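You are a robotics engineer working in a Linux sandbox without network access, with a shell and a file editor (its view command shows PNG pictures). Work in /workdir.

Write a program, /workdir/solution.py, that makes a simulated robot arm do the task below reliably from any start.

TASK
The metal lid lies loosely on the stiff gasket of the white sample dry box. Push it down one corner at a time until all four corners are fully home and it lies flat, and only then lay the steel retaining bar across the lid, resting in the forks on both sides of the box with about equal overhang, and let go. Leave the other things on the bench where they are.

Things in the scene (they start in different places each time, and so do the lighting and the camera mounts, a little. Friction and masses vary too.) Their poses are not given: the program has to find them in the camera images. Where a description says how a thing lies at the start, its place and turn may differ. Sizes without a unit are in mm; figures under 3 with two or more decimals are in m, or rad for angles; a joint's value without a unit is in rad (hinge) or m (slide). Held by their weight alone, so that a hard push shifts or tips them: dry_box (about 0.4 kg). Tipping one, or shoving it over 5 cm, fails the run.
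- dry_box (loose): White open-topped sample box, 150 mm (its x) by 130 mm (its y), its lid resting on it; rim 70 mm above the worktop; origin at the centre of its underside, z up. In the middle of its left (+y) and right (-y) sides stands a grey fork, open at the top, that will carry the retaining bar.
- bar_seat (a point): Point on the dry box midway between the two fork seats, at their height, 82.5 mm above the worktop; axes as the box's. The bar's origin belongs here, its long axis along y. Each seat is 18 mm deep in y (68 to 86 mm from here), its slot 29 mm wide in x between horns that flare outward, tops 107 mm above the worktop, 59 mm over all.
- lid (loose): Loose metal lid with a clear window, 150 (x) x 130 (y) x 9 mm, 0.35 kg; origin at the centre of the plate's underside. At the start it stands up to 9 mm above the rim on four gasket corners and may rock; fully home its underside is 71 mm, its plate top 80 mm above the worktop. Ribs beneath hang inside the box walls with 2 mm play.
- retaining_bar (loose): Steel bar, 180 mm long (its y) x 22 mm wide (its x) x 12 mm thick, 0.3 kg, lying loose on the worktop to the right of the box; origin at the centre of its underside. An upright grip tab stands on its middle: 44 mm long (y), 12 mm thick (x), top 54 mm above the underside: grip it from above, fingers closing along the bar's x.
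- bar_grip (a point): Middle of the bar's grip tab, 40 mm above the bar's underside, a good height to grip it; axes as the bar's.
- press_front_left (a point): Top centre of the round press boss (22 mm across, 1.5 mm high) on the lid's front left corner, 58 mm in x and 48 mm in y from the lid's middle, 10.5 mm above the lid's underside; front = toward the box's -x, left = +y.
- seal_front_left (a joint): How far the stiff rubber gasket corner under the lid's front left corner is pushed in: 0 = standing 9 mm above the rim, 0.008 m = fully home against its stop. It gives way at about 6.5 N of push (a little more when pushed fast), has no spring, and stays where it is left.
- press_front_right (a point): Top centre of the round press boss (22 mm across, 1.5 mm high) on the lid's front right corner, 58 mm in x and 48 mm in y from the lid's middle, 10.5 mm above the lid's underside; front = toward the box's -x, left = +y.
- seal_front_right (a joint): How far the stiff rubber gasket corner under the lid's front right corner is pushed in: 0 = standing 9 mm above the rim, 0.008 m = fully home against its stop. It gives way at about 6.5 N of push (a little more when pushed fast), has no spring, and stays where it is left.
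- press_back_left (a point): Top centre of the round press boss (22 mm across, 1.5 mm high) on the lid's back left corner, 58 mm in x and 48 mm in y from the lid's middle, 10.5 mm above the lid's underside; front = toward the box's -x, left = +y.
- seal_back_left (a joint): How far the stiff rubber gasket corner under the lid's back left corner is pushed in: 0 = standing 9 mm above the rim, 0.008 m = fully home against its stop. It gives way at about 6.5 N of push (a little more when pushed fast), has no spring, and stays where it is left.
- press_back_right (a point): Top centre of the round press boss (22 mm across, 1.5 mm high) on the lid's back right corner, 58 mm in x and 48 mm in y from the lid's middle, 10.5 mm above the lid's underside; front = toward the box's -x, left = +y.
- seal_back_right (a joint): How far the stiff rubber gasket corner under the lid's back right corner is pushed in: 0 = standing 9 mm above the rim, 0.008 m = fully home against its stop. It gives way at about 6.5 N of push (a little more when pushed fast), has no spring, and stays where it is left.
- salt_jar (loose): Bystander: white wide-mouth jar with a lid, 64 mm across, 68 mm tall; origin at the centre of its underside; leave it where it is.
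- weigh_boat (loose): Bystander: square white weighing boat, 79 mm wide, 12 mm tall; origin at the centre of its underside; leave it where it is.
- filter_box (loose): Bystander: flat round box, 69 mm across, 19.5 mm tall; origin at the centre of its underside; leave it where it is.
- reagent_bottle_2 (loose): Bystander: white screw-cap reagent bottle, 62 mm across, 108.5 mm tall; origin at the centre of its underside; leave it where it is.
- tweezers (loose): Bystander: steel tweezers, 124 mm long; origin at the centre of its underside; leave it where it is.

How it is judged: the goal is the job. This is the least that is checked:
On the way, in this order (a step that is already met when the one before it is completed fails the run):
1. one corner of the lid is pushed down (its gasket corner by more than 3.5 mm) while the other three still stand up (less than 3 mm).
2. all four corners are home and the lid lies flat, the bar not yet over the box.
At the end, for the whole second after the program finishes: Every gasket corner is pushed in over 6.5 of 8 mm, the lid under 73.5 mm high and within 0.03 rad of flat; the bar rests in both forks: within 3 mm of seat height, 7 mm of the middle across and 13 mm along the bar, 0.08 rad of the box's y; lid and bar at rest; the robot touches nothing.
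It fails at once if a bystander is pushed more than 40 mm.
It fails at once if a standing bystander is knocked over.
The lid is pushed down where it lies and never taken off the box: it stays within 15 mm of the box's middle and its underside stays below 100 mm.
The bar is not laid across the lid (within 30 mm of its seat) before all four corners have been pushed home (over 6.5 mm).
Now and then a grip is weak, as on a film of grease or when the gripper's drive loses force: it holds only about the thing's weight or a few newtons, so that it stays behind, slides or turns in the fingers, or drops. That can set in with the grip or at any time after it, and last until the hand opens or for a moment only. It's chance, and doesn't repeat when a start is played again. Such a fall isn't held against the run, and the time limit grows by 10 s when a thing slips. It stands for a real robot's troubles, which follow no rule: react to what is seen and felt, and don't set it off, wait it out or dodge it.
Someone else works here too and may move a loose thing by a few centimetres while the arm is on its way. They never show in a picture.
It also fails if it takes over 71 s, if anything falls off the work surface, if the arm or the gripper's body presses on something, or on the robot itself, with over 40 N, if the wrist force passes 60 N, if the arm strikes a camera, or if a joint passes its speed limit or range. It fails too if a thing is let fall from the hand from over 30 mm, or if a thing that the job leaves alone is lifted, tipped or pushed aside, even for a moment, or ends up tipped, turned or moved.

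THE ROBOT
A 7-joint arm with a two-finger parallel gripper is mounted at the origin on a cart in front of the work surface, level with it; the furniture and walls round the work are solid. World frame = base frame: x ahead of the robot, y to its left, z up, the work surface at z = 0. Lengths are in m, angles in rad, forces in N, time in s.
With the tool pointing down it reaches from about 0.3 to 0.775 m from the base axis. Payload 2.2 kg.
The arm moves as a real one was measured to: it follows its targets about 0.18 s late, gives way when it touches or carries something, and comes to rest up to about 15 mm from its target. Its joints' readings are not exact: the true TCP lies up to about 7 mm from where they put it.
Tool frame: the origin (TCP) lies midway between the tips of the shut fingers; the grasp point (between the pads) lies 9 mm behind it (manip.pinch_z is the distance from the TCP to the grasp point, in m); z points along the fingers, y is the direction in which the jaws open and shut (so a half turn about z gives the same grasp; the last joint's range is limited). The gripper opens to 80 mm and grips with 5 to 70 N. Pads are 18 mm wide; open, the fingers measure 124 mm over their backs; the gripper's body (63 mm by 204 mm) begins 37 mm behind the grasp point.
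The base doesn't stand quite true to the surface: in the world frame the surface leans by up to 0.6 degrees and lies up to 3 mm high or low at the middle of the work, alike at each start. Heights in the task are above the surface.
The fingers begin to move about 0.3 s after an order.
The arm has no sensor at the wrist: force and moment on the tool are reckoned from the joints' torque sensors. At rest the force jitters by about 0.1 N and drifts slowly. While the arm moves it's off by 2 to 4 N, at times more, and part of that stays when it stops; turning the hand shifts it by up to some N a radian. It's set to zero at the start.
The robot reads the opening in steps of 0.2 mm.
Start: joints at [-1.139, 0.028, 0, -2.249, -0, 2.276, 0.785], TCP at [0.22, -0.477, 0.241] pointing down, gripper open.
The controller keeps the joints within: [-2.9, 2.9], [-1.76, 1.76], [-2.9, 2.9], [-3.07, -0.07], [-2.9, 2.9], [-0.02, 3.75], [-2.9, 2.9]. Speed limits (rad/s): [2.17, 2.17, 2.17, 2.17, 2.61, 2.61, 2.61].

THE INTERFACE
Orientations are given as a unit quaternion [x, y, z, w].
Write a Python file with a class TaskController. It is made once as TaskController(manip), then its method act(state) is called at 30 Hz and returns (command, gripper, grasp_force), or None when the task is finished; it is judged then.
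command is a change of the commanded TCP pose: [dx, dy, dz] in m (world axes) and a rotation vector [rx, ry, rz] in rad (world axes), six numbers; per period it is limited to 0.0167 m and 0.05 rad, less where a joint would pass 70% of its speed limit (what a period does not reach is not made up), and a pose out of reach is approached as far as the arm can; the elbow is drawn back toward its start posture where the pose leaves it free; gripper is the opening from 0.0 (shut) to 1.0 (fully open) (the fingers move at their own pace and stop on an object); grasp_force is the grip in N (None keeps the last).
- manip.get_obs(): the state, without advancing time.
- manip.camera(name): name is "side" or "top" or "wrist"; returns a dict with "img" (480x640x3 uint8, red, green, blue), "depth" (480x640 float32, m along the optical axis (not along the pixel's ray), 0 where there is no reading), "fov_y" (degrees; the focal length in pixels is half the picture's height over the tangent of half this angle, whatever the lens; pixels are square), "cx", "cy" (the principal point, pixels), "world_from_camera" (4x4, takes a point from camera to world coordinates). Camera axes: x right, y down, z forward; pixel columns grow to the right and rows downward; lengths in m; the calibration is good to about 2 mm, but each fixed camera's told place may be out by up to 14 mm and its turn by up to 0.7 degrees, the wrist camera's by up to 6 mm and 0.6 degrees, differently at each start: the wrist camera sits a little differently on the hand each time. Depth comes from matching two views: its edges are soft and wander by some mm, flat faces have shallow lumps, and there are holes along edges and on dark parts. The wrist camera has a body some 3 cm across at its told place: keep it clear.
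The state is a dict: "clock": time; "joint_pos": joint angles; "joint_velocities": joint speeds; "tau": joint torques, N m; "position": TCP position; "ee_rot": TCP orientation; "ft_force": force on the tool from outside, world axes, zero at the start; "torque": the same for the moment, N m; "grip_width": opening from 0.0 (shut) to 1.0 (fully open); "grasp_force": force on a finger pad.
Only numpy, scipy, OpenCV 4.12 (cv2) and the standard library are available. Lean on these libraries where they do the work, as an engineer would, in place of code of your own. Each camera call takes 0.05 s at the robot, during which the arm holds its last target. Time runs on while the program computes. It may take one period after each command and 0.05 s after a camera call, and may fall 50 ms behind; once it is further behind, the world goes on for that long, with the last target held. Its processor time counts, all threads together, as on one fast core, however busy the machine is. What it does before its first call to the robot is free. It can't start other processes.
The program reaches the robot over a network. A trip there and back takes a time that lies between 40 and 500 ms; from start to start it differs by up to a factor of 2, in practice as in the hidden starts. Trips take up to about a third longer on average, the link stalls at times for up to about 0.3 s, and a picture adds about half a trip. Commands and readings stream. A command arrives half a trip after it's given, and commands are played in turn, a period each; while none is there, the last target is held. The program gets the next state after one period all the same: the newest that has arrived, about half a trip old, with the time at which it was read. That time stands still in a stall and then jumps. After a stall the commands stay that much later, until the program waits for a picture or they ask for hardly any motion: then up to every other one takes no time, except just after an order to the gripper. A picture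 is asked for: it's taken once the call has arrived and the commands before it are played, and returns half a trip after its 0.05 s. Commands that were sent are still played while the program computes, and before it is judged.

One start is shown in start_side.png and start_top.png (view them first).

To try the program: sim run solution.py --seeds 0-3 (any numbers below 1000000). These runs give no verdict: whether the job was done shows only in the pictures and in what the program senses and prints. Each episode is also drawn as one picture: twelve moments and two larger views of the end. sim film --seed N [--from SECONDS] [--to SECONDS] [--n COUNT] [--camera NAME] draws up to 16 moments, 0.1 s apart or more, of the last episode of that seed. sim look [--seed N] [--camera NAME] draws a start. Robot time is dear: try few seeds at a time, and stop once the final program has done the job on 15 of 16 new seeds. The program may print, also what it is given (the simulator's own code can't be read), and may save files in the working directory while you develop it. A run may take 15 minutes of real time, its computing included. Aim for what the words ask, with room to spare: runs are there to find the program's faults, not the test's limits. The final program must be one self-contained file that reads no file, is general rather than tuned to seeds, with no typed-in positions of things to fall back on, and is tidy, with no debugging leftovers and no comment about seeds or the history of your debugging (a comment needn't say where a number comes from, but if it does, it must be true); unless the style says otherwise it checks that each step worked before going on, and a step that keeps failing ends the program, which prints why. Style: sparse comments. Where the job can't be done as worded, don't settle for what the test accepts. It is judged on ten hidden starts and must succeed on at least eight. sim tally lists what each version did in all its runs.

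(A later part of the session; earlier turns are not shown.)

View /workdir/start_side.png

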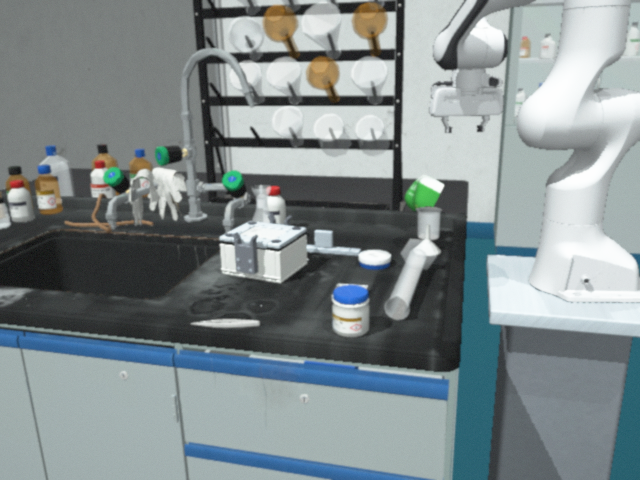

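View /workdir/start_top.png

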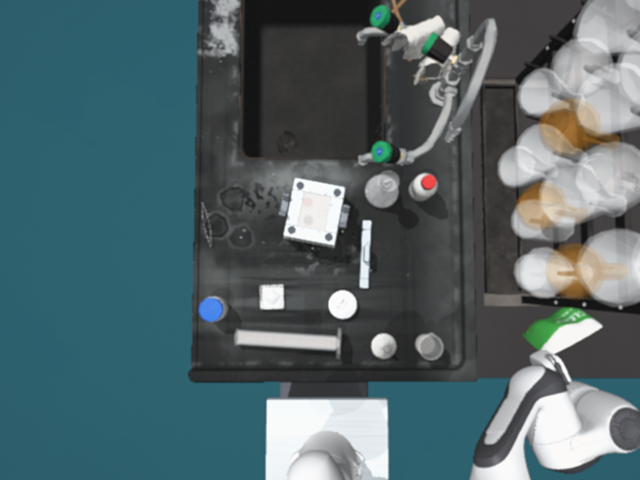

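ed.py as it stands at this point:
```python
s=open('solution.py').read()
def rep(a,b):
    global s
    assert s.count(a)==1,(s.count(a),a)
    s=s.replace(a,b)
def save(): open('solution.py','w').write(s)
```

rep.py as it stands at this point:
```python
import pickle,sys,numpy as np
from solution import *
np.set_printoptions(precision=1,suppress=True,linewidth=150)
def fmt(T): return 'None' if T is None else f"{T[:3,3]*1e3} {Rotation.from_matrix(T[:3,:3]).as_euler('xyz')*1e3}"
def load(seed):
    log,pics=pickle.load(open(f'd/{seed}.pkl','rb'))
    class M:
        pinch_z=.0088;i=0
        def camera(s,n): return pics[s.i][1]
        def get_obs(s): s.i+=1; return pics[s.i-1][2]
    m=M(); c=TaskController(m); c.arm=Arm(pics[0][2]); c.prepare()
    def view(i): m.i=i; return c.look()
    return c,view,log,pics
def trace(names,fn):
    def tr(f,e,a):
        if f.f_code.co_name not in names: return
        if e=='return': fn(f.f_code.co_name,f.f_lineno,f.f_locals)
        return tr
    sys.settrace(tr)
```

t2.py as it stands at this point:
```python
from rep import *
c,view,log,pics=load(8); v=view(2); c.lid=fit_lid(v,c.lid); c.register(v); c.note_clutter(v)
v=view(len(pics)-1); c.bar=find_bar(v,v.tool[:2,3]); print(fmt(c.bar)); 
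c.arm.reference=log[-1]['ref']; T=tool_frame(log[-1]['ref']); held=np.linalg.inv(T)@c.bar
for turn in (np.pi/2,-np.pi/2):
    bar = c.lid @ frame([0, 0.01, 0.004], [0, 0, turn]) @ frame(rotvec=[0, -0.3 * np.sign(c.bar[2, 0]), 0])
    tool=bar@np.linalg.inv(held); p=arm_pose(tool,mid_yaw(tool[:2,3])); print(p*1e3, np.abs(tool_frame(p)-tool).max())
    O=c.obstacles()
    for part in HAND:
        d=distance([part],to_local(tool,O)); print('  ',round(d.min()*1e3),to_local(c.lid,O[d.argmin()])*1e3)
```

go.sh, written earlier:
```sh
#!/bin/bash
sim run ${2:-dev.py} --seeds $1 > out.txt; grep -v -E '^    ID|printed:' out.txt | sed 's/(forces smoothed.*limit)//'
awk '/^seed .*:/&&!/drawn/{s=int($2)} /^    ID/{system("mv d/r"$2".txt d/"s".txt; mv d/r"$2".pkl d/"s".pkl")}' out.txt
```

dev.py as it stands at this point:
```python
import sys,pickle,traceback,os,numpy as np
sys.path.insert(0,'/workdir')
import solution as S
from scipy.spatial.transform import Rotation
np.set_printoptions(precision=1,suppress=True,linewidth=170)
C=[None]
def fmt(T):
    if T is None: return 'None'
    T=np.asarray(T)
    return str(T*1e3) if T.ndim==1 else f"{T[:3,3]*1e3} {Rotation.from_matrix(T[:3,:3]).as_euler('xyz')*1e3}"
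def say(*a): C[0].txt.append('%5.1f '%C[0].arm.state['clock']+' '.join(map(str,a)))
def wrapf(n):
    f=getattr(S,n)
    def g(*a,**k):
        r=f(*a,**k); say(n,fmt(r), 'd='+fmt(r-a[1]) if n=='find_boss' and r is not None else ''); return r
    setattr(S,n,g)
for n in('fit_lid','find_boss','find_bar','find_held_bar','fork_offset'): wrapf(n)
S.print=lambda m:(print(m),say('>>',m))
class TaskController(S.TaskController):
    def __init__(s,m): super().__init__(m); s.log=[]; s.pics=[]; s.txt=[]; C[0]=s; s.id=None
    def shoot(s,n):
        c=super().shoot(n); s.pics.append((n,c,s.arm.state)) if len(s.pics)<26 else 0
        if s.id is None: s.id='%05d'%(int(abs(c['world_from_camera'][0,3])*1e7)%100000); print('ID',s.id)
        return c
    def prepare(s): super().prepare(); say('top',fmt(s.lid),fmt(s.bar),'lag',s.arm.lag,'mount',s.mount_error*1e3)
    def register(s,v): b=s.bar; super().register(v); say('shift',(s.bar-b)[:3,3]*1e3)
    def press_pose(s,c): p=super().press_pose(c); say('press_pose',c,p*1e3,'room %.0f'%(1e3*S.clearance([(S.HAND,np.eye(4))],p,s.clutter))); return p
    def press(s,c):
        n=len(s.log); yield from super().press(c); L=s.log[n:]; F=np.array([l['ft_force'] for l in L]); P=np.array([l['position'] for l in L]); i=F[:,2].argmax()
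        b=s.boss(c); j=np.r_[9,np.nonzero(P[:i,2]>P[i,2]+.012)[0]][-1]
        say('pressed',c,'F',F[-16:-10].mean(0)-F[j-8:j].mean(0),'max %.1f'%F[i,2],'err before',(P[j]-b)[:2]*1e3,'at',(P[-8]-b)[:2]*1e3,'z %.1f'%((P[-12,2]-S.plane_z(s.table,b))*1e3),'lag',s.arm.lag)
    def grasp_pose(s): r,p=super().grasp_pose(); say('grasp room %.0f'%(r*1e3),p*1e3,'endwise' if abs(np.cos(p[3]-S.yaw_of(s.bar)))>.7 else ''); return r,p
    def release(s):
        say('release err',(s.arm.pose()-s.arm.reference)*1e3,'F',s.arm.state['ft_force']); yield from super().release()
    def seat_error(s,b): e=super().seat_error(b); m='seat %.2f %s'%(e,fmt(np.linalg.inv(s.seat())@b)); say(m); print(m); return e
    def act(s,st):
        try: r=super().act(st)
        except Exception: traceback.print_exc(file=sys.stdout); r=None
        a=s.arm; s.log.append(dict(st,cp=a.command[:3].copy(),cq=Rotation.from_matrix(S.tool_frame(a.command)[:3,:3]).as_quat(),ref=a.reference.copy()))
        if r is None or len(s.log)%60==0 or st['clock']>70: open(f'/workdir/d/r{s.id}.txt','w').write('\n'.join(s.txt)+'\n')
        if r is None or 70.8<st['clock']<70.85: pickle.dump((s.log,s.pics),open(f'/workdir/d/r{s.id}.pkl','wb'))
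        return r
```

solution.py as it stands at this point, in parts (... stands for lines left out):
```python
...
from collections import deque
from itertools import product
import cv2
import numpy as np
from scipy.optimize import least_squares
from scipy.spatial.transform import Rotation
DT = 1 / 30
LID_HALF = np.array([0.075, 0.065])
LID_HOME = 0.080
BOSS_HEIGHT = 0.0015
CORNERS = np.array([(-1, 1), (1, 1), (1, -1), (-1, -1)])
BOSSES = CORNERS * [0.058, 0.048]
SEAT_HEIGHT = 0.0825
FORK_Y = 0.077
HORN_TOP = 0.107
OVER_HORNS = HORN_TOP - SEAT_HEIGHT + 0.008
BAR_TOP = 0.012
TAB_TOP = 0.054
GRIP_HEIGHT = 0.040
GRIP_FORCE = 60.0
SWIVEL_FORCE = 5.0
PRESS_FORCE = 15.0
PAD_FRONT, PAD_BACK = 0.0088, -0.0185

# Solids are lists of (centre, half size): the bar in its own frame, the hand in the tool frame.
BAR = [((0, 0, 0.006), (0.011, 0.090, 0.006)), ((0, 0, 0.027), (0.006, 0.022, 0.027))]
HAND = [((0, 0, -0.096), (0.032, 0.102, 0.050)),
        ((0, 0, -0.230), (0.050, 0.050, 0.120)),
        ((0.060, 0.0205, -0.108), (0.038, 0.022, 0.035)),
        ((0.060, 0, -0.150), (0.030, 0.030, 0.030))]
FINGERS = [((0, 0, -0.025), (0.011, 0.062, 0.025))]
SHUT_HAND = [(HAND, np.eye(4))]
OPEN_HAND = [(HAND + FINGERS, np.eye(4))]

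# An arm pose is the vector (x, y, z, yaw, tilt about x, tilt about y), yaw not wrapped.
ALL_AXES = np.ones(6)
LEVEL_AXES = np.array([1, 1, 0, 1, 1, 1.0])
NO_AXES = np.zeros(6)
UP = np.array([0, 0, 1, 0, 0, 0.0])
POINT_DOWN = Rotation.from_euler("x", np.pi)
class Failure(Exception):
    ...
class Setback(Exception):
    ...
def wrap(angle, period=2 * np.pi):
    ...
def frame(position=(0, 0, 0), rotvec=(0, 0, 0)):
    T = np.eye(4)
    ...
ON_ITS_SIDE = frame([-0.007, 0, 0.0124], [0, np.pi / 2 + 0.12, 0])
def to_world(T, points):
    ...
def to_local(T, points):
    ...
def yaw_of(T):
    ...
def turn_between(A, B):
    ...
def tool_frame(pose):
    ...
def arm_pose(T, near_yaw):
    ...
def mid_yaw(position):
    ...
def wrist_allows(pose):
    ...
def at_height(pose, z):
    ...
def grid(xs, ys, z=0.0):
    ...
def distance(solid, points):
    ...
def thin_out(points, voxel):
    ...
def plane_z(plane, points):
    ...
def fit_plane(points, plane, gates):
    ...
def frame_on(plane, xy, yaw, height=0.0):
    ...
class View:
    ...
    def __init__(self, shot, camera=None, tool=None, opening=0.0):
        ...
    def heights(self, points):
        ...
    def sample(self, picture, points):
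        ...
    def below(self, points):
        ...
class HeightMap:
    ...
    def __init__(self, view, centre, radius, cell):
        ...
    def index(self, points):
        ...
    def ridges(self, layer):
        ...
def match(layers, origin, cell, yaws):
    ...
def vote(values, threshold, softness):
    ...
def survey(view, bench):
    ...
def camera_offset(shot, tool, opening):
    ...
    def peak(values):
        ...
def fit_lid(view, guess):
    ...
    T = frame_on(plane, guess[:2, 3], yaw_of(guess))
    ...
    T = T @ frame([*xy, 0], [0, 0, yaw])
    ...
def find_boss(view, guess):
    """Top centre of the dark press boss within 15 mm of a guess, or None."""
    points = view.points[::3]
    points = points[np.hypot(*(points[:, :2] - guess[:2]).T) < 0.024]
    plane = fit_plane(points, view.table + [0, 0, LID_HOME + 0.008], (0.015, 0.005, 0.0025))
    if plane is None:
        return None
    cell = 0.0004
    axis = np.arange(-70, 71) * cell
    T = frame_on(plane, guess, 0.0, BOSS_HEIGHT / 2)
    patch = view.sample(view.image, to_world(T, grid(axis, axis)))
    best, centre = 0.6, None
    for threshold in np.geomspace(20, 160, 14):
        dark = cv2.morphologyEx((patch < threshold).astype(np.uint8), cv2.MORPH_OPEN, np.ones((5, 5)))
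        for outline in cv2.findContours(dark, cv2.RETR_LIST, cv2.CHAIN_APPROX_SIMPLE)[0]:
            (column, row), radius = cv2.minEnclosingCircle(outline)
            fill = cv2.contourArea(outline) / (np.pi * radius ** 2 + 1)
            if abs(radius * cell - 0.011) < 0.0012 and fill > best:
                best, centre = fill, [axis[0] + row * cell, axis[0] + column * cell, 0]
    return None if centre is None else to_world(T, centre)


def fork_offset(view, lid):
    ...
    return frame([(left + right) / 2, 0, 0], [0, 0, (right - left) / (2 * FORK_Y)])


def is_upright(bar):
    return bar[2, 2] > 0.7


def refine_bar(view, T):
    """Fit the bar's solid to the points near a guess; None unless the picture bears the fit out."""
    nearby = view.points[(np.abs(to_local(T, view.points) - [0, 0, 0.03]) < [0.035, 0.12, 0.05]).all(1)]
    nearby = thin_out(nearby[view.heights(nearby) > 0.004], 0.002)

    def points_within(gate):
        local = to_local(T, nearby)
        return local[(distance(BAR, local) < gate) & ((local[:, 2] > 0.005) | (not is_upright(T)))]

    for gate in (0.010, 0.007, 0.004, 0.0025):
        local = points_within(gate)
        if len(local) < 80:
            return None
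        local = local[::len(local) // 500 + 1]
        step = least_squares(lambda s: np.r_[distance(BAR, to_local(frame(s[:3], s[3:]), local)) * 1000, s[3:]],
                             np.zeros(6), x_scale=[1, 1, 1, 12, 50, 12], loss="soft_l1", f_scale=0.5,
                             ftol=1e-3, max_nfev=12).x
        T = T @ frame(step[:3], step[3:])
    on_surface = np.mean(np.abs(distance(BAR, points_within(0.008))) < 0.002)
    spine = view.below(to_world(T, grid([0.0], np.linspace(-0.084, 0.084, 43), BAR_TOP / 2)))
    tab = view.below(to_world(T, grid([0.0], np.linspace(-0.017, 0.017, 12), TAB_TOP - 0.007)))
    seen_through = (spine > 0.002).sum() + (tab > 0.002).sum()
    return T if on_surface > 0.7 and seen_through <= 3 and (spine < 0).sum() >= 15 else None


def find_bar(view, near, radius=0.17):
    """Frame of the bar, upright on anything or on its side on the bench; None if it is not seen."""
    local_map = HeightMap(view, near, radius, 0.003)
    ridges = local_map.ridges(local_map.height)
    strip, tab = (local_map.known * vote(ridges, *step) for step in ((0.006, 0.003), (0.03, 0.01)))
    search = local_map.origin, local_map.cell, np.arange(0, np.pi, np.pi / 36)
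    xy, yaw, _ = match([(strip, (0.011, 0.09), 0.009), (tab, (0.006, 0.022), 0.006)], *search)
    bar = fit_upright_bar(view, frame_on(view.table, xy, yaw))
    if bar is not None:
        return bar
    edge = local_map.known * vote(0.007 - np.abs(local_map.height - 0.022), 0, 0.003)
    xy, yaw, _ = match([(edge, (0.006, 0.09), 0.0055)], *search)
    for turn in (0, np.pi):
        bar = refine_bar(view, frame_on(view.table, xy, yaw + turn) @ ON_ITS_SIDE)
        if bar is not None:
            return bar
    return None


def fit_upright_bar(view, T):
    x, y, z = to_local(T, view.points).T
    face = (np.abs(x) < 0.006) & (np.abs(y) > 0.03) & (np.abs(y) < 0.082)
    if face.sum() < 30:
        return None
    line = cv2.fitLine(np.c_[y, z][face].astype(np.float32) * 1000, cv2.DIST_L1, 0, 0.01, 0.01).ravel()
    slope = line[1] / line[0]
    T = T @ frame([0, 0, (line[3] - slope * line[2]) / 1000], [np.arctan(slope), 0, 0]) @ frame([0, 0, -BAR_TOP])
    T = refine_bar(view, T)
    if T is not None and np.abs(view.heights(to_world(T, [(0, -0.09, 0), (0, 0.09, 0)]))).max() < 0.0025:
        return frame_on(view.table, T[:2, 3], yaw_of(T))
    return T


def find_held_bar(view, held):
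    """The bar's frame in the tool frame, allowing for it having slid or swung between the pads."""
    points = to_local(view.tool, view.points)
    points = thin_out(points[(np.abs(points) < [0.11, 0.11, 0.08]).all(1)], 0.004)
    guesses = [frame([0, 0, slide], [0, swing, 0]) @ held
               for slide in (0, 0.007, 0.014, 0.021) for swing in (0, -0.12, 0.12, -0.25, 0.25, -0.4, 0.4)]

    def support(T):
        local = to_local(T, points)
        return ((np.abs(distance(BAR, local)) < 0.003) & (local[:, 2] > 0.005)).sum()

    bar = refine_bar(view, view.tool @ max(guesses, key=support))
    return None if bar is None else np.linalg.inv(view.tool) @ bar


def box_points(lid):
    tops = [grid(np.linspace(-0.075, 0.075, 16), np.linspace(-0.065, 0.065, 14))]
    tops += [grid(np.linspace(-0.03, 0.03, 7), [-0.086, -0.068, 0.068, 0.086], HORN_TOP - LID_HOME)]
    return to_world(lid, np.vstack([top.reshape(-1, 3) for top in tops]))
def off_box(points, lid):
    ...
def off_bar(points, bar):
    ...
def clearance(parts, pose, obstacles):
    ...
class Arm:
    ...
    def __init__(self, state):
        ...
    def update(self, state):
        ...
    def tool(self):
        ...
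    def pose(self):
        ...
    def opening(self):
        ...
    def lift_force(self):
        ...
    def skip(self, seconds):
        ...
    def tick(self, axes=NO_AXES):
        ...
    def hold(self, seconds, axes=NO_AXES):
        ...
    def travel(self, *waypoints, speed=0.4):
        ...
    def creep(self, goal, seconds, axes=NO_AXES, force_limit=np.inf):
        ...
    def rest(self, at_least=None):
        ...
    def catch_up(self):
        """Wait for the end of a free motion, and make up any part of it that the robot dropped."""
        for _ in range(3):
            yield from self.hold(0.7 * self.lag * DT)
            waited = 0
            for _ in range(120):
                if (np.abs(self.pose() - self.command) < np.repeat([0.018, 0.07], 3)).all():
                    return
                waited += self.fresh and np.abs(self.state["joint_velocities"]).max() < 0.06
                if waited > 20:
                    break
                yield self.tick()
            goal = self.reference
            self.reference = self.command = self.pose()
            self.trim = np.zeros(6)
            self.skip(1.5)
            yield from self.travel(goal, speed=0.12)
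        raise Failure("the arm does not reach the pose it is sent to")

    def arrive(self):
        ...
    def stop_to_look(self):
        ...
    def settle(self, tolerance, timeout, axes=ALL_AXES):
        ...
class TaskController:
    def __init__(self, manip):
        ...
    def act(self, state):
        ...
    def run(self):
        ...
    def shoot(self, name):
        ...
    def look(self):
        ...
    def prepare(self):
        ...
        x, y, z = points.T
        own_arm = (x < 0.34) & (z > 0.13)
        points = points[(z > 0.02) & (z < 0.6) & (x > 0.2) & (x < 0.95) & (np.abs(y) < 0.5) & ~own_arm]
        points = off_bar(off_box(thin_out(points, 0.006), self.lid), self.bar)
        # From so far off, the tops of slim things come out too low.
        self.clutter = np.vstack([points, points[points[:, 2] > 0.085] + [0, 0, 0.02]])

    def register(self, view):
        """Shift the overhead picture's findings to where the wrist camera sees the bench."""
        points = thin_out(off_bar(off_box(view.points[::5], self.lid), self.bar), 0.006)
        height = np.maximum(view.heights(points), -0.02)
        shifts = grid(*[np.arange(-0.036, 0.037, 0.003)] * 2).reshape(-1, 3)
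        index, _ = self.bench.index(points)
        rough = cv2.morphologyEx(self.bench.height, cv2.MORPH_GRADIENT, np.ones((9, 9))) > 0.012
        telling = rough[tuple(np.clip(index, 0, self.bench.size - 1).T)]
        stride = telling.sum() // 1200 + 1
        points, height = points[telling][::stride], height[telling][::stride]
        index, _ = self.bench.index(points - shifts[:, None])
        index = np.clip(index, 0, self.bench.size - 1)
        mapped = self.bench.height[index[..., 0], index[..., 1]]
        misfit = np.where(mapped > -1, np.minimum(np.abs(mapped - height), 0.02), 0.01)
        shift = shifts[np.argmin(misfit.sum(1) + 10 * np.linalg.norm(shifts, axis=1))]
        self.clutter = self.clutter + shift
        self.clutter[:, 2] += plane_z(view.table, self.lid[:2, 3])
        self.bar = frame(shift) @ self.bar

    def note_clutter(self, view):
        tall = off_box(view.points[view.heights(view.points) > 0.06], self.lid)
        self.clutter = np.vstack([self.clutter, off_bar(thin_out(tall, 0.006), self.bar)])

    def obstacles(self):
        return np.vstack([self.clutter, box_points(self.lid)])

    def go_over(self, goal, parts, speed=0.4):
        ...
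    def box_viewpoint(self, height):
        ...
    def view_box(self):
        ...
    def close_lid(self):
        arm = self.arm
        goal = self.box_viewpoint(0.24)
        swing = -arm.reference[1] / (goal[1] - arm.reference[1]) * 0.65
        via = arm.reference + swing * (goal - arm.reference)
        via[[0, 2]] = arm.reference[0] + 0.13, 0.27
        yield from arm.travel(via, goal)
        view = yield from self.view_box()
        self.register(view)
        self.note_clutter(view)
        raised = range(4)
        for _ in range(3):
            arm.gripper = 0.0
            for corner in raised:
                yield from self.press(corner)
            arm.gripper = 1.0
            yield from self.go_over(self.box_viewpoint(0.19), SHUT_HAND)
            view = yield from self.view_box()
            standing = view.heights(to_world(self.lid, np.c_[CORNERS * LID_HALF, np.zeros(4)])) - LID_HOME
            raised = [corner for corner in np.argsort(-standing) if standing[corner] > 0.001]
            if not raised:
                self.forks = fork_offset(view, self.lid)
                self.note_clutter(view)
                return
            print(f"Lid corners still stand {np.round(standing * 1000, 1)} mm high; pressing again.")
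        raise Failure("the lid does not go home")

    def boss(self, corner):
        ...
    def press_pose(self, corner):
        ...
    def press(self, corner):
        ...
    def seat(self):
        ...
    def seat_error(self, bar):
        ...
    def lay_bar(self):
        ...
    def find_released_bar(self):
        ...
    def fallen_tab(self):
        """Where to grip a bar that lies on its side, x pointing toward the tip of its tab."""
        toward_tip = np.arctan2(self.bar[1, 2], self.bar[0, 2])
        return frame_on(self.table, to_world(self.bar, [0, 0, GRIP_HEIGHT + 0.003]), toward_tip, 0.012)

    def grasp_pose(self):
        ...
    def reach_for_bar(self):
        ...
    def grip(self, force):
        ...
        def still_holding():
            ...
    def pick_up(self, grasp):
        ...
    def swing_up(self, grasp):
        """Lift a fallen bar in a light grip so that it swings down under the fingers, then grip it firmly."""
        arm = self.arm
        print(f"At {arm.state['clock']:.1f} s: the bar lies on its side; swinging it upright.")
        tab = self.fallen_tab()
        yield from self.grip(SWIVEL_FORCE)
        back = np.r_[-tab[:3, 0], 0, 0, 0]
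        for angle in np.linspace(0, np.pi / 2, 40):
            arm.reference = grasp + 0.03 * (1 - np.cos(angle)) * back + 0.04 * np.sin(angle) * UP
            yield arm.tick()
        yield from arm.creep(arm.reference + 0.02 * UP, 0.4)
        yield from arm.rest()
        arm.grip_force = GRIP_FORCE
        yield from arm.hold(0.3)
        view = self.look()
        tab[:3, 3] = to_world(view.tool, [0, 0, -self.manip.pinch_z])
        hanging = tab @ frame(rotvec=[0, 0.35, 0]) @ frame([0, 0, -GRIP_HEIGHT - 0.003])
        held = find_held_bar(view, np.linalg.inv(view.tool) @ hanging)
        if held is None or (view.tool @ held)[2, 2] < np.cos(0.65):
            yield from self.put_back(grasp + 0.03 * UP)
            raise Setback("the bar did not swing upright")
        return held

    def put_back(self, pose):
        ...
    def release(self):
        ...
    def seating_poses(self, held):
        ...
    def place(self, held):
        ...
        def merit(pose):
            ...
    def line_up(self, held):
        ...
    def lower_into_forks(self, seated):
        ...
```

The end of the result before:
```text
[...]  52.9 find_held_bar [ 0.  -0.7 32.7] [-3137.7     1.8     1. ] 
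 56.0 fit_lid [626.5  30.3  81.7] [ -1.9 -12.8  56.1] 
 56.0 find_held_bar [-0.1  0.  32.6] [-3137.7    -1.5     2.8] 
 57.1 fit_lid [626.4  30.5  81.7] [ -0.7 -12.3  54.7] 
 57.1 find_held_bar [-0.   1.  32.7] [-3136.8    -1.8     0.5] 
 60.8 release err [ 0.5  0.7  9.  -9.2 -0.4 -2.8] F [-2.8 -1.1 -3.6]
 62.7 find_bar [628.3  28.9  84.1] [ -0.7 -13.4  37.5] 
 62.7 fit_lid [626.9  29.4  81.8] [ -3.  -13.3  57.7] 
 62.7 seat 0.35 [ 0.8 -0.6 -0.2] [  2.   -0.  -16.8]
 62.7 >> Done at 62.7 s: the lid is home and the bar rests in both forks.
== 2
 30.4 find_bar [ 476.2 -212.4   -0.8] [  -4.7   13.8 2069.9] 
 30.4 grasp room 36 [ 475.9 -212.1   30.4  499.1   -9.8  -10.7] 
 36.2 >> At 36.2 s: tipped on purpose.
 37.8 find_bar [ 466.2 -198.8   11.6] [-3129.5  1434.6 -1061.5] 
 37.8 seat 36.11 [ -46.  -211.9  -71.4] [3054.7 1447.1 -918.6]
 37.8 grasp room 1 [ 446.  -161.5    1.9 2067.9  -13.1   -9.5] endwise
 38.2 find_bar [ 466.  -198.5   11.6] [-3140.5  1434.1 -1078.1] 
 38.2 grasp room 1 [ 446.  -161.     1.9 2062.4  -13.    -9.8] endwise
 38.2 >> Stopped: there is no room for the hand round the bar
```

```bash
cd /workdir; python3 - <<'E'
import ed
from ed import *
def between(a,b,new):
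    i=ed.s.index(a); j=ed.s.index(b,i); ed.s=ed.s[:i]+new+ed.s[j:]
rep("frame(rotvec=[0, 0.35, 0])","frame(rotvec=[0, 0.2, 0])")
rep("FINGERS = [((0, 0, -0.025), (0.011, 0.062, 0.025))]","FINGERS = [((0, 0, -0.025), (0.011, 0.054, 0.025)), ((0, 0, -0.035), (0.011, 0.063, 0.015))]")
rep("np.repeat([0.018, 0.07], 3)","np.repeat([0.022, 0.07], 3)")
rep("""        self.clutter = np.vstack([self.clutter, off_bar(thin_out(tall, 0.006), self.bar)])
""","""        seen_through = (view.below(self.clutter[None])[0] > 0.015) & (to_local(view.camera, self.clutter)[:, 2] > 0.05)
        self.clutter = np.vstack([self.clutter[~seen_through], off_bar(thin_out(tall, 0.006), self.bar)])
""")
rep("""    def note_clutter(self, view):
""",'''    def note_clutter(self, view):
        """Add the tall things the wrist camera sees, and forget what it sees through."""
''')
rep("    def register(self, view):","    def register(self, view, lid_before):")
rep("""        points = thin_out(off_bar(off_box(view.points[::5], self.lid), self.bar), 0.006)
""","""        points = thin_out(off_bar(off_box(view.points[::5], self.lid), self.bar), 0.006)
        points = points[np.hypot(*(points[:, :2] - lid_before[:2, 3]).T) > 0.13]
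""")
rep("""        view = yield from self.view_box()
        self.register(view)
""","""        lid_before = self.lid
        view = yield from self.view_box()
        self.register(view, lid_before)
""")
rep("""            if abs(radius * cell - 0.011) < 0.0012 and fill > best:
                best, centre = fill, [axis[0] + row * cell, axis[0] + column * cell, 0]
""","""            if abs(radius * cell - 0.011) < 0.0012 and fill > best:
                middle = np.array([axis[0] + row * cell, axis[0] + column * cell, 0])
                out = np.linalg.norm(grid(axis, axis) - middle, axis=2)
                if np.median(patch[out < 0.009]) < 0.7 * np.median(patch[np.abs(out - 0.014) < 0.0015]):
                    best, centre = fill, middle
""")
between("    edge = local_map.known * vote(0.007","def fit_upright_bar",'''    for support in (0.0, LID_HOME):
        edge = local_map.known * vote(0.007 - np.abs(local_map.height - support - 0.022), 0, 0.003)
        xy, yaw, _ = match([(edge, (0.006, 0.09), 0.0055)], *search)
        for turn in (0, np.pi):
            bar = refine_bar(view, frame_on(view.table, xy, yaw + turn, support) @ ON_ITS_SIDE)
            if bar is not None:
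                return bar
    return None


''')
rep("upright on anything or on its side on the bench;","upright on anything or on its side on the bench or the lid;")
rep("""    nearby = thin_out(nearby[view.heights(nearby) > 0.004], 0.002)
""","""    floor = 0.004 if is_upright(T) else view.heights(T[:3, 3]) - 0.008
    nearby = thin_out(nearby[view.heights(nearby) > floor], 0.002)
""")
rep("""        return frame_on(self.table, to_world(self.bar, [0, 0, GRIP_HEIGHT + 0.003]), toward_tip, 0.012)
""","""        height = self.bar[2, 3] - plane_z(self.table, self.bar[:3, 3])
        return frame_on(self.table, to_world(self.bar, [0, 0, GRIP_HEIGHT + 0.003]), toward_tip, height)
""")
save()
s=open('dev.py').read()
s=s.replace("def register(s,v): b=s.bar; super().register(v)","def register(s,v,l): b=s.bar; super().register(v,l)")
open('dev.py','w').write(s)
E
cat > t2.py <<'E'
from rep import *
def fn(n,l,L):
    if 'seen_through' in L: print('      ',round(L['on_surface'],2),L['seen_through'],(L['spine']<0).sum(),fmt(L['T']))
c,view,log,pics=load(3)
i=[k for k,p in enumerate(pics) if abs(p[2]['clock']-44.3)<.1][0]; v=view(i-1); c.bar=find_bar(v,v.tool[:2,3]); tab=c.fallen_tab(); v=view(i)
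tab[:3,3]=to_world(v.tool,[0,0,-.0088]); trace(('refine_bar',),fn)
for a in (.35,.2,0): print(fmt(find_held_bar(v,np.linalg.inv(v.tool)@tab@frame(rotvec=[0,a,0])@frame([0,0,-.043]))))
sys.settrace(None)
cv2.imwrite('m.png',pics[i][1]['img'][...,::-1])
for seed in (1,2,3,4,5,6,7,8,9,10,14,15,17):
    c,view,log,pics=load(seed); v=view(2); l0=c.lid; b0=c.bar; c.lid=fit_lid(v,c.lid); c.register(v,l0); n=len(c.clutter); c.note_clutter(v)
    r=[]
    for k in range(4):
        try: b=find_boss(view(3+k),c.boss(k)); r.append(b is not None)
        except Exception as e: r.append(e)
    print(seed,(c.bar-b0)[:2,3]*1e3,(c.lid-l0)[:2,3]*1e3,n,len(c.clutter),r)
E
python3 t2.py
```

View /workdir/m.png

```text
       1.0 0 43 [ 388.2 -176.2    7.2] [    2.    106.1 -2837.2]
[-2.  -1.4 42.8] [3134.6 -104.8 3141.2]
       1.0 0 43 [ 388.7 -177.7    7.2] [    1.7   106.2 -2839.6]
[-1.9  0.1 42.8] [ 3134.3  -104.8 -3139.5]
       1.0 0 43 [ 388.6 -177.6    7.2] [    1.9   106.2 -2837.8]
[-2.   0.  42.8] [ 3134.4  -104.9 -3141.4]
1 [ 24. -24.] [ 16.8 -24.2] 16735 16727 [True, True, True, True]
2 [  0. -12.] [ -4.9 -11.1] 16158 16212 [True, True, True, True]
3 [6. 3.] [4.5 2.2] 15773 15849 [True, True, True, True]
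4 [ 21. -15.] [ 14.5 -11. ] 17104 17344 [True, True, True, True]
5 [ 12. -12.] [ 2.6 -8.1] 15586 15631 [True, True, True, True]
6 [ 9. -9.] [7.7 2.4] 16037 16025 [False, False, False, False]
7 [ 3. -6.] [ 5.2 -6.3] 17180 17184 [True, True, True, True]
8 [-3. -3.] [6.8 1.6] 16459 16388 [True, True, True, True]
9 [-6. -9.] [ -8.2 -10.7] 15944 16063 [True, True, True, True]
10 [  9. -12.] [  7.8 -10.4] 16407 16474 [True, True, True, True]
14 [ 12. -24.] [ 11.9 -20.2] 16756 16752 [True, True, True, True]
15 [  6. -18.] [  6.4 -15.5] 16913 16977 [True, True, True, True]
17 [ 24. -18.] [ 23.3 -13.7] 17418 17384 [True, True, True, True]
```

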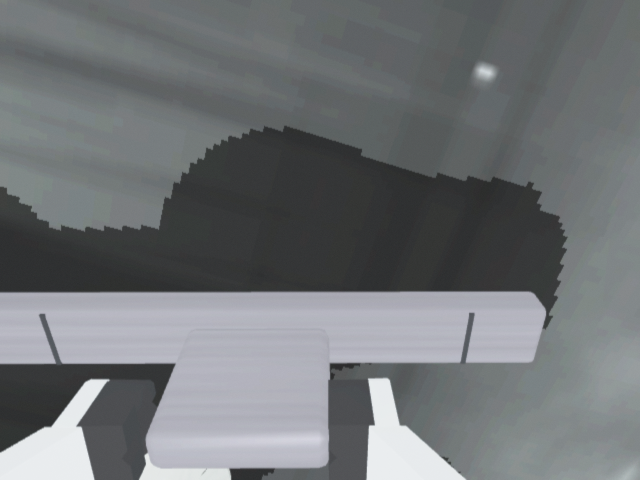

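```bash
cd /workdir; python3 - <<'E'
import ed
from ed import *
rep("""    points = to_local(view.tool, view.points)
    points = thin_out(""","""    points = to_local(view.tool, view.points[view.heights(view.points) > 0.004])
    points = thin_out(""")
rep("""    bar = refine_bar(view, view.tool @ max(guesses, key=support))
    return None if bar is None else np.linalg.inv(view.tool) @ bar
""","""    for guess in [max(guesses, key=support), held]:
        bar = refine_bar(view, view.tool @ guess)
        if bar is not None:
            return np.linalg.inv(view.tool) @ bar
    return None
""")
save()
E
sed -n '440,1010p' solution.py | cut -c1-130 | head -330
```

```bash
cd /workdir; ./go.sh 100-107; for i in $(seq 100 107); do echo == $i; grep -E 'room -?[0-1]?[0-9]( |$)|release|None|>> [^D]' d/$i.txt; done
```

```text
        return ((np.abs(distance(BAR, local)) < 0.003) & (local[:, 2] > 0.005)).sum()

    for guess in [max(guesses, key=support), held]:
        bar = refine_bar(view, view.tool @ guess)
        if bar is not None:
            return np.linalg.inv(view.tool) @ bar
    return None


def box_points(lid):
    tops = [grid(np.linspace(-0.075, 0.075, 16), np.linspace(-0.065, 0.065, 14))]
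    tops += [grid(np.linspace(-0.03, 0.03, 7), [-0.086, -0.068, 0.068, 0.086], HORN_TOP - LID_HOME)]
    return to_world(lid, np.vstack([top.reshape(-1, 3) for top in tops]))


def off_box(points, lid):
    return points[(np.abs(to_local(lid, points)) > [0.092, 0.102, 0.1]).any(1)]


def off_bar(points, bar):
    return points[distance(BAR, to_local(bar, points)) > 0.016]


def clearance(parts, pose, obstacles):
    """Room round (solid, frame in the tool frame) parts at an arm pose, up to 5 cm."""
    near = obstacles[np.hypot(*(obstacles[:, :2] - pose[:2]).T) < 0.18]
    tool = tool_frame(pose)
    return min(distance(solid, to_local(tool @ T, near)).min(initial=0.05) for solid, T in parts)


class Arm:
    """Follows a reference pose, trimming out the arm's sag and friction despite the link's delay."""

    def __init__(self, state):
        self.state = state
        self.fresh = True
        self.reference = arm_pose(self.tool(), mid_yaw(state["position"]))
        self.command = self.reference.copy()
        self.trim = np.zeros(6)
        self.sent = deque([self.command] * 45, maxlen=45)
        self.delays = deque([10], maxlen=60)
        self.lag = 11
        self.velocity = np.zeros(6)
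        self.gripper = 1.0
        self.grip_force = GRIP_FORCE
        self.watch = None

    def update(self, state):
        elapsed, before = state["clock"] - self.state["clock"], self.pose()
        self.state, self.fresh = state, elapsed > 0
        if self.fresh:
            self.velocity = (self.pose() - before) / elapsed
            if np.linalg.norm(self.velocity[:3]) > 0.12:
                gaps = np.linalg.norm(np.array(self.sent)[::-1, :3] - state["position"], axis=1)
                self.delays.append(np.argmin(gaps) + 1)
                self.lag = int(np.clip(np.percentile(self.delays, 30) + 1, 8, 30))

    def tool(self):
        return frame(self.state["position"], Rotation.from_quat(self.state["ee_rot"]).as_rotvec())

    def pose(self):
        return arm_pose(self.tool(), self.reference[3])

    def opening(self):
        return self.state["grip_width"] * 0.08

    def lift_force(self):
        return self.state["ft_force"][2]

    def skip(self, seconds):
        self.sent.extend([self.command] * int(seconds / DT))

    def tick(self, axes=NO_AXES):
        if self.watch:
            self.watch()
        if self.fresh and axes.any():
            played = np.mean([self.sent[-self.lag + k] for k in range(-3, 4)], axis=0)
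            error = played - self.trim - self.pose()
            unit = np.repeat([0.001, 0.005], 3)
            calm = (np.abs(self.velocity) < 20 * unit) & (np.abs(self.command - played) < 7 * unit)
            error -= np.clip(error, -0.3 * unit, 0.3 * unit)
            self.trim = np.clip(self.trim + 0.2 * axes * calm * error, -20 * unit, 20 * unit)
        step = self.reference + self.trim - self.command
        step /= max(1, np.linalg.norm(step[:3]) / 0.016, np.linalg.norm(step[3:]) / 0.048)
        turn = tool_frame(self.command + step)[:3, :3] @ tool_frame(self.command)[:3, :3].T
        self.command = self.command + step
        self.sent.append(self.command)
        return np.r_[step[:3], Rotation.from_matrix(turn).as_rotvec()], self.gripper, self.grip_force

    def hold(self, seconds, axes=NO_AXES):
        for _ in range(round(seconds / DT)):
            yield self.tick(axes)

    def travel(self, *waypoints, speed=0.4):
        """Free motion through waypoints with rounded corners."""
        start, trim = self.reference, self.trim
        legs = np.diff([start, *waypoints], axis=0)
        last_joint = np.abs(np.diff([pose[3] - mid_yaw(pose) for pose in (start, *waypoints)]))
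        length = np.linalg.norm(legs[:, :3], axis=1)
        turn = np.max([np.linalg.norm(legs[:, 3:], axis=1), last_joint, 2 * np.linalg.norm(legs[:, 4:], axis=1)], 0)
        spans = np.max([1.5 * length / speed, np.sqrt(2 * length / speed), 1.5 * turn / 1.35, np.sqrt(1.5 * turn)], 0)
        spans = np.maximum(spans, DT)
        begins = np.zeros(len(legs))
        begins[1:] = np.cumsum(spans[:-1] - 0.25 * np.minimum(spans[:-1], spans[1:]))
        total = (begins + spans).max()
        for t in np.arange(DT, total + DT, DT):
            s = np.clip((t - begins) / spans, 0, 1)
            self.reference = start + (s * s * (3 - 2 * s)) @ legs
            self.trim = trim * max(0, 1 - t / total)
            yield self.tick()

    def creep(self, goal, seconds, axes=NO_AXES, force_limit=np.inf):
        """Short move that keeps the trim; returns False if the upward force passed the limit."""
        start = self.reference
        for s in np.linspace(0, 1, max(2, round(seconds / DT) + 1))[1:]:
            if self.lift_force() > force_limit:
                return False
            self.reference = start + s * s * (3 - 2 * s) * (goal - start)
            yield self.tick(axes)
        return True

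    def rest(self, at_least=None):
        """Wait until the arm has stopped."""
        yield from self.hold(at_least or self.lag * DT)
        for _ in range(20):
            if self.fresh and np.abs(self.state["joint_velocities"]).max() < 0.06:
                return
            yield self.tick()

    def catch_up(self):
        """Wait for the end of a free motion, and make up any part of it that the robot dropped."""
        for _ in range(3):
            yield from self.hold(0.7 * self.lag * DT)
            waited = 0
            for _ in range(120):
                if (np.abs(self.pose() - self.command) < np.repeat([0.022, 0.07], 3)).all():
                    return
                waited += self.fresh and np.abs(self.state["joint_velocities"]).max() < 0.06
                if waited > 20:
                    break
                yield self.tick()
            goal = self.reference
            self.reference = self.command = self.pose()
            self.trim = np.zeros(6)
            self.skip(1.5)
            yield from self.travel(goal, speed=0.12)
        raise Failure("the arm does not reach the pose it is sent to")

    def arrive(self):
        yield from self.catch_up()
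        yield from self.hold(0.3, ALL_AXES)

    def stop_to_look(self):
        yield from self.catch_up()
        yield from self.rest(0.1)

    def settle(self, tolerance, timeout, axes=ALL_AXES):
        scale = axes * [1, 1, 0.5, 0.07, 0.05, 0.05]
        for _ in range(round(timeout / DT)):
            if self.fresh and np.abs((self.pose() - self.reference) * scale).max() < tolerance:
                return
            yield self.tick(axes)


class TaskController:
    def __init__(self, manip):
        self.manip = manip
        self.arm = None
        self.steps = self.run()

    def act(self, state):
        if self.arm is None:
            self.arm = Arm(state)
        self.arm.update(state)
        try:
            return next(self.steps, None)
        except Failure as reason:
            print(f"Stopped: {reason}")
            return None

    def run(self):
        self.prepare()
        yield from self.close_lid()
        yield from self.lay_bar()
        print(f"Done at {self.arm.state['clock']:.1f} s: the lid is home and the bar rests in both forks.")

    def shoot(self, name):
        before = self.arm.state["clock"]
        shot = self.manip.camera(name)
        self.arm.update(self.manip.get_obs())
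        self.arm.skip(self.arm.state["clock"] - before)
        return shot

    def look(self):
        shot = self.shoot("wrist")
        tool = shot["world_from_camera"] @ self.camera_to_tool
        camera = shot["world_from_camera"].copy()
        camera[:3, 3] -= tool[:3, :3] @ self.mount_error
        view = View(shot, camera, tool, self.arm.opening())
        if view.table is None:
            view.table = self.table
        self.table = view.table
        return view

    def prepare(self):
        top = self.shoot("top")
        wrist = self.shoot("wrist")
        self.camera_to_tool = np.linalg.inv(wrist["world_from_camera"]) @ self.arm.tool()
        self.mount_error = camera_offset(wrist, self.arm.tool(), self.arm.opening())
        view = View(top)
        if view.table is None:
            raise Failure("the worktop is not in the overhead picture")
        self.table = np.zeros(3)
        self.bench = HeightMap(view, (0.55, 0), 0.33, 0.004)
        self.lid, self.bar = survey(view, self.bench)
        points = np.c_[view.points[:, :2], view.heights(view.points)]
        x, y, z = points.T
        own_arm = (x < 0.34) & (z > 0.13)
        points = points[(z > 0.02) & (z < 0.6) & (x > 0.2) & (x < 0.95) & (np.abs(y) < 0.5) & ~own_arm]
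        points = off_bar(off_box(thin_out(points, 0.006), self.lid), self.bar)
        # From so far off, the tops of slim things come out too low.
        self.clutter = np.vstack([points, points[points[:, 2] > 0.085] + [0, 0, 0.02]])

    def register(self, view, lid_before):
        """Shift the overhead picture's findings to where the wrist camera sees the bench."""
        points = thin_out(off_bar(off_box(view.points[::5], self.lid), self.bar), 0.006)
        points = points[np.hypot(*(points[:, :2] - lid_before[:2, 3]).T) > 0.13]
        height = np.maximum(view.heights(points), -0.02)
        shifts = grid(*[np.arange(-0.036, 0.037, 0.003)] * 2).reshape(-1, 3)
        index, _ = self.bench.index(points)
        rough = cv2.morphologyEx(self.bench.height, cv2.MORPH_GRADIENT, np.ones((9, 9))) > 0.012
        telling = rough[tuple(np.clip(index, 0, self.bench.size - 1).T)]
        stride = telling.sum() // 1200 + 1
        points, height = points[telling][::stride], height[telling][::stride]
        index, _ = self.bench.index(points - shifts[:, None])
        index = np.clip(index, 0, self.bench.size - 1)
        mapped = self.bench.height[index[..., 0], index[..., 1]]
        misfit = np.where(mapped > -1, np.minimum(np.abs(mapped - height), 0.02), 0.01)
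        shift = shifts[np.argmin(misfit.sum(1) + 10 * np.linalg.norm(shifts, axis=1))]
        self.clutter = self.clutter + shift
        self.clutter[:, 2] += plane_z(view.table, self.lid[:2, 3])
        self.bar = frame(shift) @ self.bar

    def note_clutter(self, view):
        """Add the tall things the wrist camera sees, and forget what it sees through."""
        tall = off_box(view.points[view.heights(view.points) > 0.06], self.lid)
        seen_through = (view.below(self.clutter[None])[0] > 0.015) & (to_local(view.camera, self.clutter)[:, 2] > 0.05)
        self.clutter = np.vstack([self.clutter[~seen_through], off_bar(thin_out(tall, 0.006), self.bar)])

    def obstacles(self):
        return np.vstack([self.clutter, box_points(self.lid)])

    def go_over(self, goal, parts, speed=0.4):
        """Rise as far as the things on the way demand, cross, and come down to the goal."""
        start, obstacles = self.arm.reference, self.obstacles()
        path = np.linspace(start, goal, 12)
        options = max(start[2], goal[2]) + np.arange(0, 0.16, 0.01)
        room = []
        for z in options:
            room.append(min(clearance(parts, at_height(pose, z), obstacles) for pose in path))
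            if room[-1] > 0.022:
                break
        z = options[np.argmax(room)]
        yield from self.arm.travel(at_height(start, z), at_height(goal, z), goal, speed=speed)

    def box_viewpoint(self, height):
        xy = self.lid[:2, 3]
        return np.r_[xy, height, yaw_of(self.lid) + np.pi / 2, 0, 0]

    def view_box(self):
        """Find the lid from above with the hand open."""
        for _ in range(3):
            yield from self.arm.stop_to_look()
            view = self.look()
            lid = fit_lid(view, self.lid)
            if lid is not None:
                self.lid = lid
                return view
            yield from self.arm.travel(self.arm.reference + 0.03 * UP)
        raise Failure("the wrist camera cannot find the lid")

    def close_lid(self):
        arm = self.arm
        goal = self.box_viewpoint(0.24)
        swing = -arm.reference[1] / (goal[1] - arm.reference[1]) * 0.65
        via = arm.reference + swing * (goal - arm.reference)
        via[[0, 2]] = arm.reference[0] + 0.13, 0.27
        yield from arm.travel(via, goal)
        lid_before = self.lid
        view = yield from self.view_box()
        self.register(view, lid_before)
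        self.note_clutter(view)
        raised = range(4)
        for _ in range(3):
            arm.gripper = 0.0
            for corner in raised:
                yield from self.press(corner)
            arm.gripper = 1.0
            yield from self.go_over(self.box_viewpoint(0.19), SHUT_HAND)
            view = yield from self.view_box()
            standing = view.heights(to_world(self.lid, np.c_[CORNERS * LID_HALF, np.zeros(4)])) - LID_HOME
            raised = [corner for corner in np.argsort(-standing) if standing[corner] > 0.001]
            if not raised:
                self.forks = fork_offset(view, self.lid)
                self.note_clutter(view)
                return
            print(f"Lid corners still stand {np.round(standing * 1000, 1)} mm high; pressing again.")
        raise Failure("the lid does not go home")

    def boss(self, corner):
        return to_world(self.lid, [*BOSSES[corner], BOSS_HEIGHT])

    def press_pose(self, corner):
        """Tool pose on a boss that is home, turned so that the hand keeps clear of the clutter."""
        xy = self.boss(corner)[:2]
        z = plane_z(self.table, xy) + LID_HOME + BOSS_HEIGHT
        yaw = self.arm.reference[3]
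        poses = [np.r_[xy, z, yaw + turn, 0, 0] for turn in np.arange(-10, 11) * np.pi / 12]
        rooms = [(min(clearance(SHUT_HAND, pose, self.clutter), 0.028), pose)
                 for pose in poses if wrist_allows(pose)]
        room, pose = max(rooms, key=lambda option: option[0] - 0.004 * abs(option[1][3] - yaw))
        if room < 0.002:
            raise Failure("there is no room for the hand over a corner of the lid")
        return pose

    def press(self, corner):
        arm = self.arm
        for _ in range(3):
            home = self.press_pose(corner)
            yield from self.go_over(home + 0.037 * UP, SHUT_HAND)
```

```text
seed 100: ran (43.83 s, 1.16 s of it while the program computed)
  peaks : {'wrist_N': 24.38, 'joint_speed': 0.37}
    seat 0.40 [ 1.4 -0.1 -0.2] [   0.9   -4.3 3129.2]
    Done at 42.2 s: the lid is home and the bar rests in both forks.
seed 101: ran (46.68 s, 1.24 s of it while the program computed)
  peaks : {'wrist_N': 27.3, 'joint_speed': 0.52}
    seat 0.42 [ 2.1 -1.  -0.2] [-1.4  4.2  5.6]
    Done at 45.0 s: the lid is home and the bar rests in both forks.
seed 102: ran (43.14 s, 1.12 s of it while the program computed)
  peaks : {'wrist_N': 21.78, 'joint_speed': 0.45}; upsets: ['retaining_bar was moved 26 mm at 14.7 s']
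    seat 0.52 [ 2.1  0.1 -0.2] [  -2.    -1.9 3128.2]
    Done at 41.6 s: the lid is home and the bar rests in both forks.
seed 103: ran (56.88 s, 1.62 s of it while the program computed)
  peaks : {'wrist_N': 23.37, 'joint_speed': 0.39}; upsets: ['retaining_bar was moved 18 mm at 6.6 s']
    At 36.8 s: the grip did not hold on lifting.
    seat 42.28 [-137.4 -169.2  -83.8] [   9.7   -1.  1824. ]
    seat 0.41 [ 2.3 -0.7 -0. ] [ -1.5 -11.8  -1.9]
    Done at 55.2 s: the lid is home and the bar rests in both forks.
seed 104: ran (47.51 s, 1.15 s of it while the program computed)
  peaks : {'wrist_N': 23.81, 'joint_speed': 0.45}
    seat 0.26 [ 0.9 -2.1 -0.2] [   1.5   -1.1 3141.3]
    Done at 45.9 s: the lid is home and the bar rests in both forks.
seed 105: ran (45.04 s, 1.1 s of it while the program computed)
  peaks : {'wrist_N': 22.79, 'joint_speed': 0.41}; upsets: ['retaining_bar was moved 29 mm at 26.9 s']
    seat 0.60 [-2.5 -1.4  0. ] [  1.2  -2.7 -14.9]
    Done at 43.5 s: the lid is home and the bar rests in both forks.
seed 106: ran (44.78 s, 1.23 s of it while the program computed)
  peaks : {'wrist_N': 24.09, 'joint_speed': 0.48}
    seat 0.27 [-1.5 -1.1  0.1] [ 1.2 -7.6 -1. ]
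    Done at 43.2 s: the lid is home and the bar rests in both forks.
seed 107: ran (51.42 s, 1.27 s of it while the program computed)
  peaks : {'wrist_N': 24.4, 'joint_speed': 0.4}
    At 43.1 s: the bar caught on a fork.
    seat 0.25 [ 0.8 -0.2 -0.2] [ 0.8 -7.8 -8.6]
    Done at 49.8 s: the lid is home and the bar rests in both forks.
seed 100 drawn, picture: /workdir/pics/film_55_100.png
seed 101 drawn, picture: /workdir/pics/film_55_101.png
seed 102 drawn, picture: /workdir/pics/film_55_102.png
seed 103 drawn, picture: /workdir/pics/film_55_103.png
seed 104 drawn, picture: /workdir/pics/film_55_104.png
seed 105 drawn, picture: /workdir/pics/film_55_105.png
seed 106 drawn, picture: /workdir/pics/film_55_106.png
seed 107 drawn, picture: /workdir/pics/film_55_107.png
8 run
== 100
 40.0 release err [ 0.7  0.5  9.2  1.9  0.7 -5.5] F [-2.1  7.6  2.1]
== 101
 43.2 release err [ 1.2 -0.   7.   2.8 -2.4 -6. ] F [0.7 1.7 1.5]
== 102
 39.5 release err [ 1.6 -0.   8.8 -0.7  0.9 -3.7] F [ 0.1 -0.4  1.9]
== 103
 36.2 release err [-0.2  0.1  1.5  0.   6.2  2.6] F [-3.   1.   0.5]
 36.8 >> At 36.8 s: the grip did not hold on lifting.
 53.2 release err [ 1.2  0.6  8.5  0.2  2.6 -3.4] F [-3.6  0.1 -0.8]
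== 104
 26.4 grasp room 16 [  582.   -136.     31.2 -1483.5    -0.      0. ] endwise
 43.8 release err [ 0.6 -0.1  8.6  1.7 -1.2 -2.9] F [-2.   0.6  1.2]
== 105
 41.6 release err [-2.6 -1.   8.3 -8.5  0.3 -5.5] F [-4.7 -8.6  0.8]
== 106
 14.2 press_pose 2 [ 689.3  -79.1   83.8 1832.6    0.     0. ] room 18
 27.4 grasp room 14 [ 444.5 -223.2   30.4 2225.5  -13.3    0. ] 
 29.2 grasp room 16 [ 445.  -219.3   30.2 2228.5   -9.3   -1.7] 
 41.0 release err [-2.3 -0.1  8.5 -5.8 -2.7 -1.7] F [-2.8 -7.3  2.3]
== 107
 43.1 >> At 43.1 s: the bar caught on a fork.
 48.0 release err [ 0.4 -0.   8.  -1.3  1.8 -3.1] F [-0.7  7.6  2.5]
```

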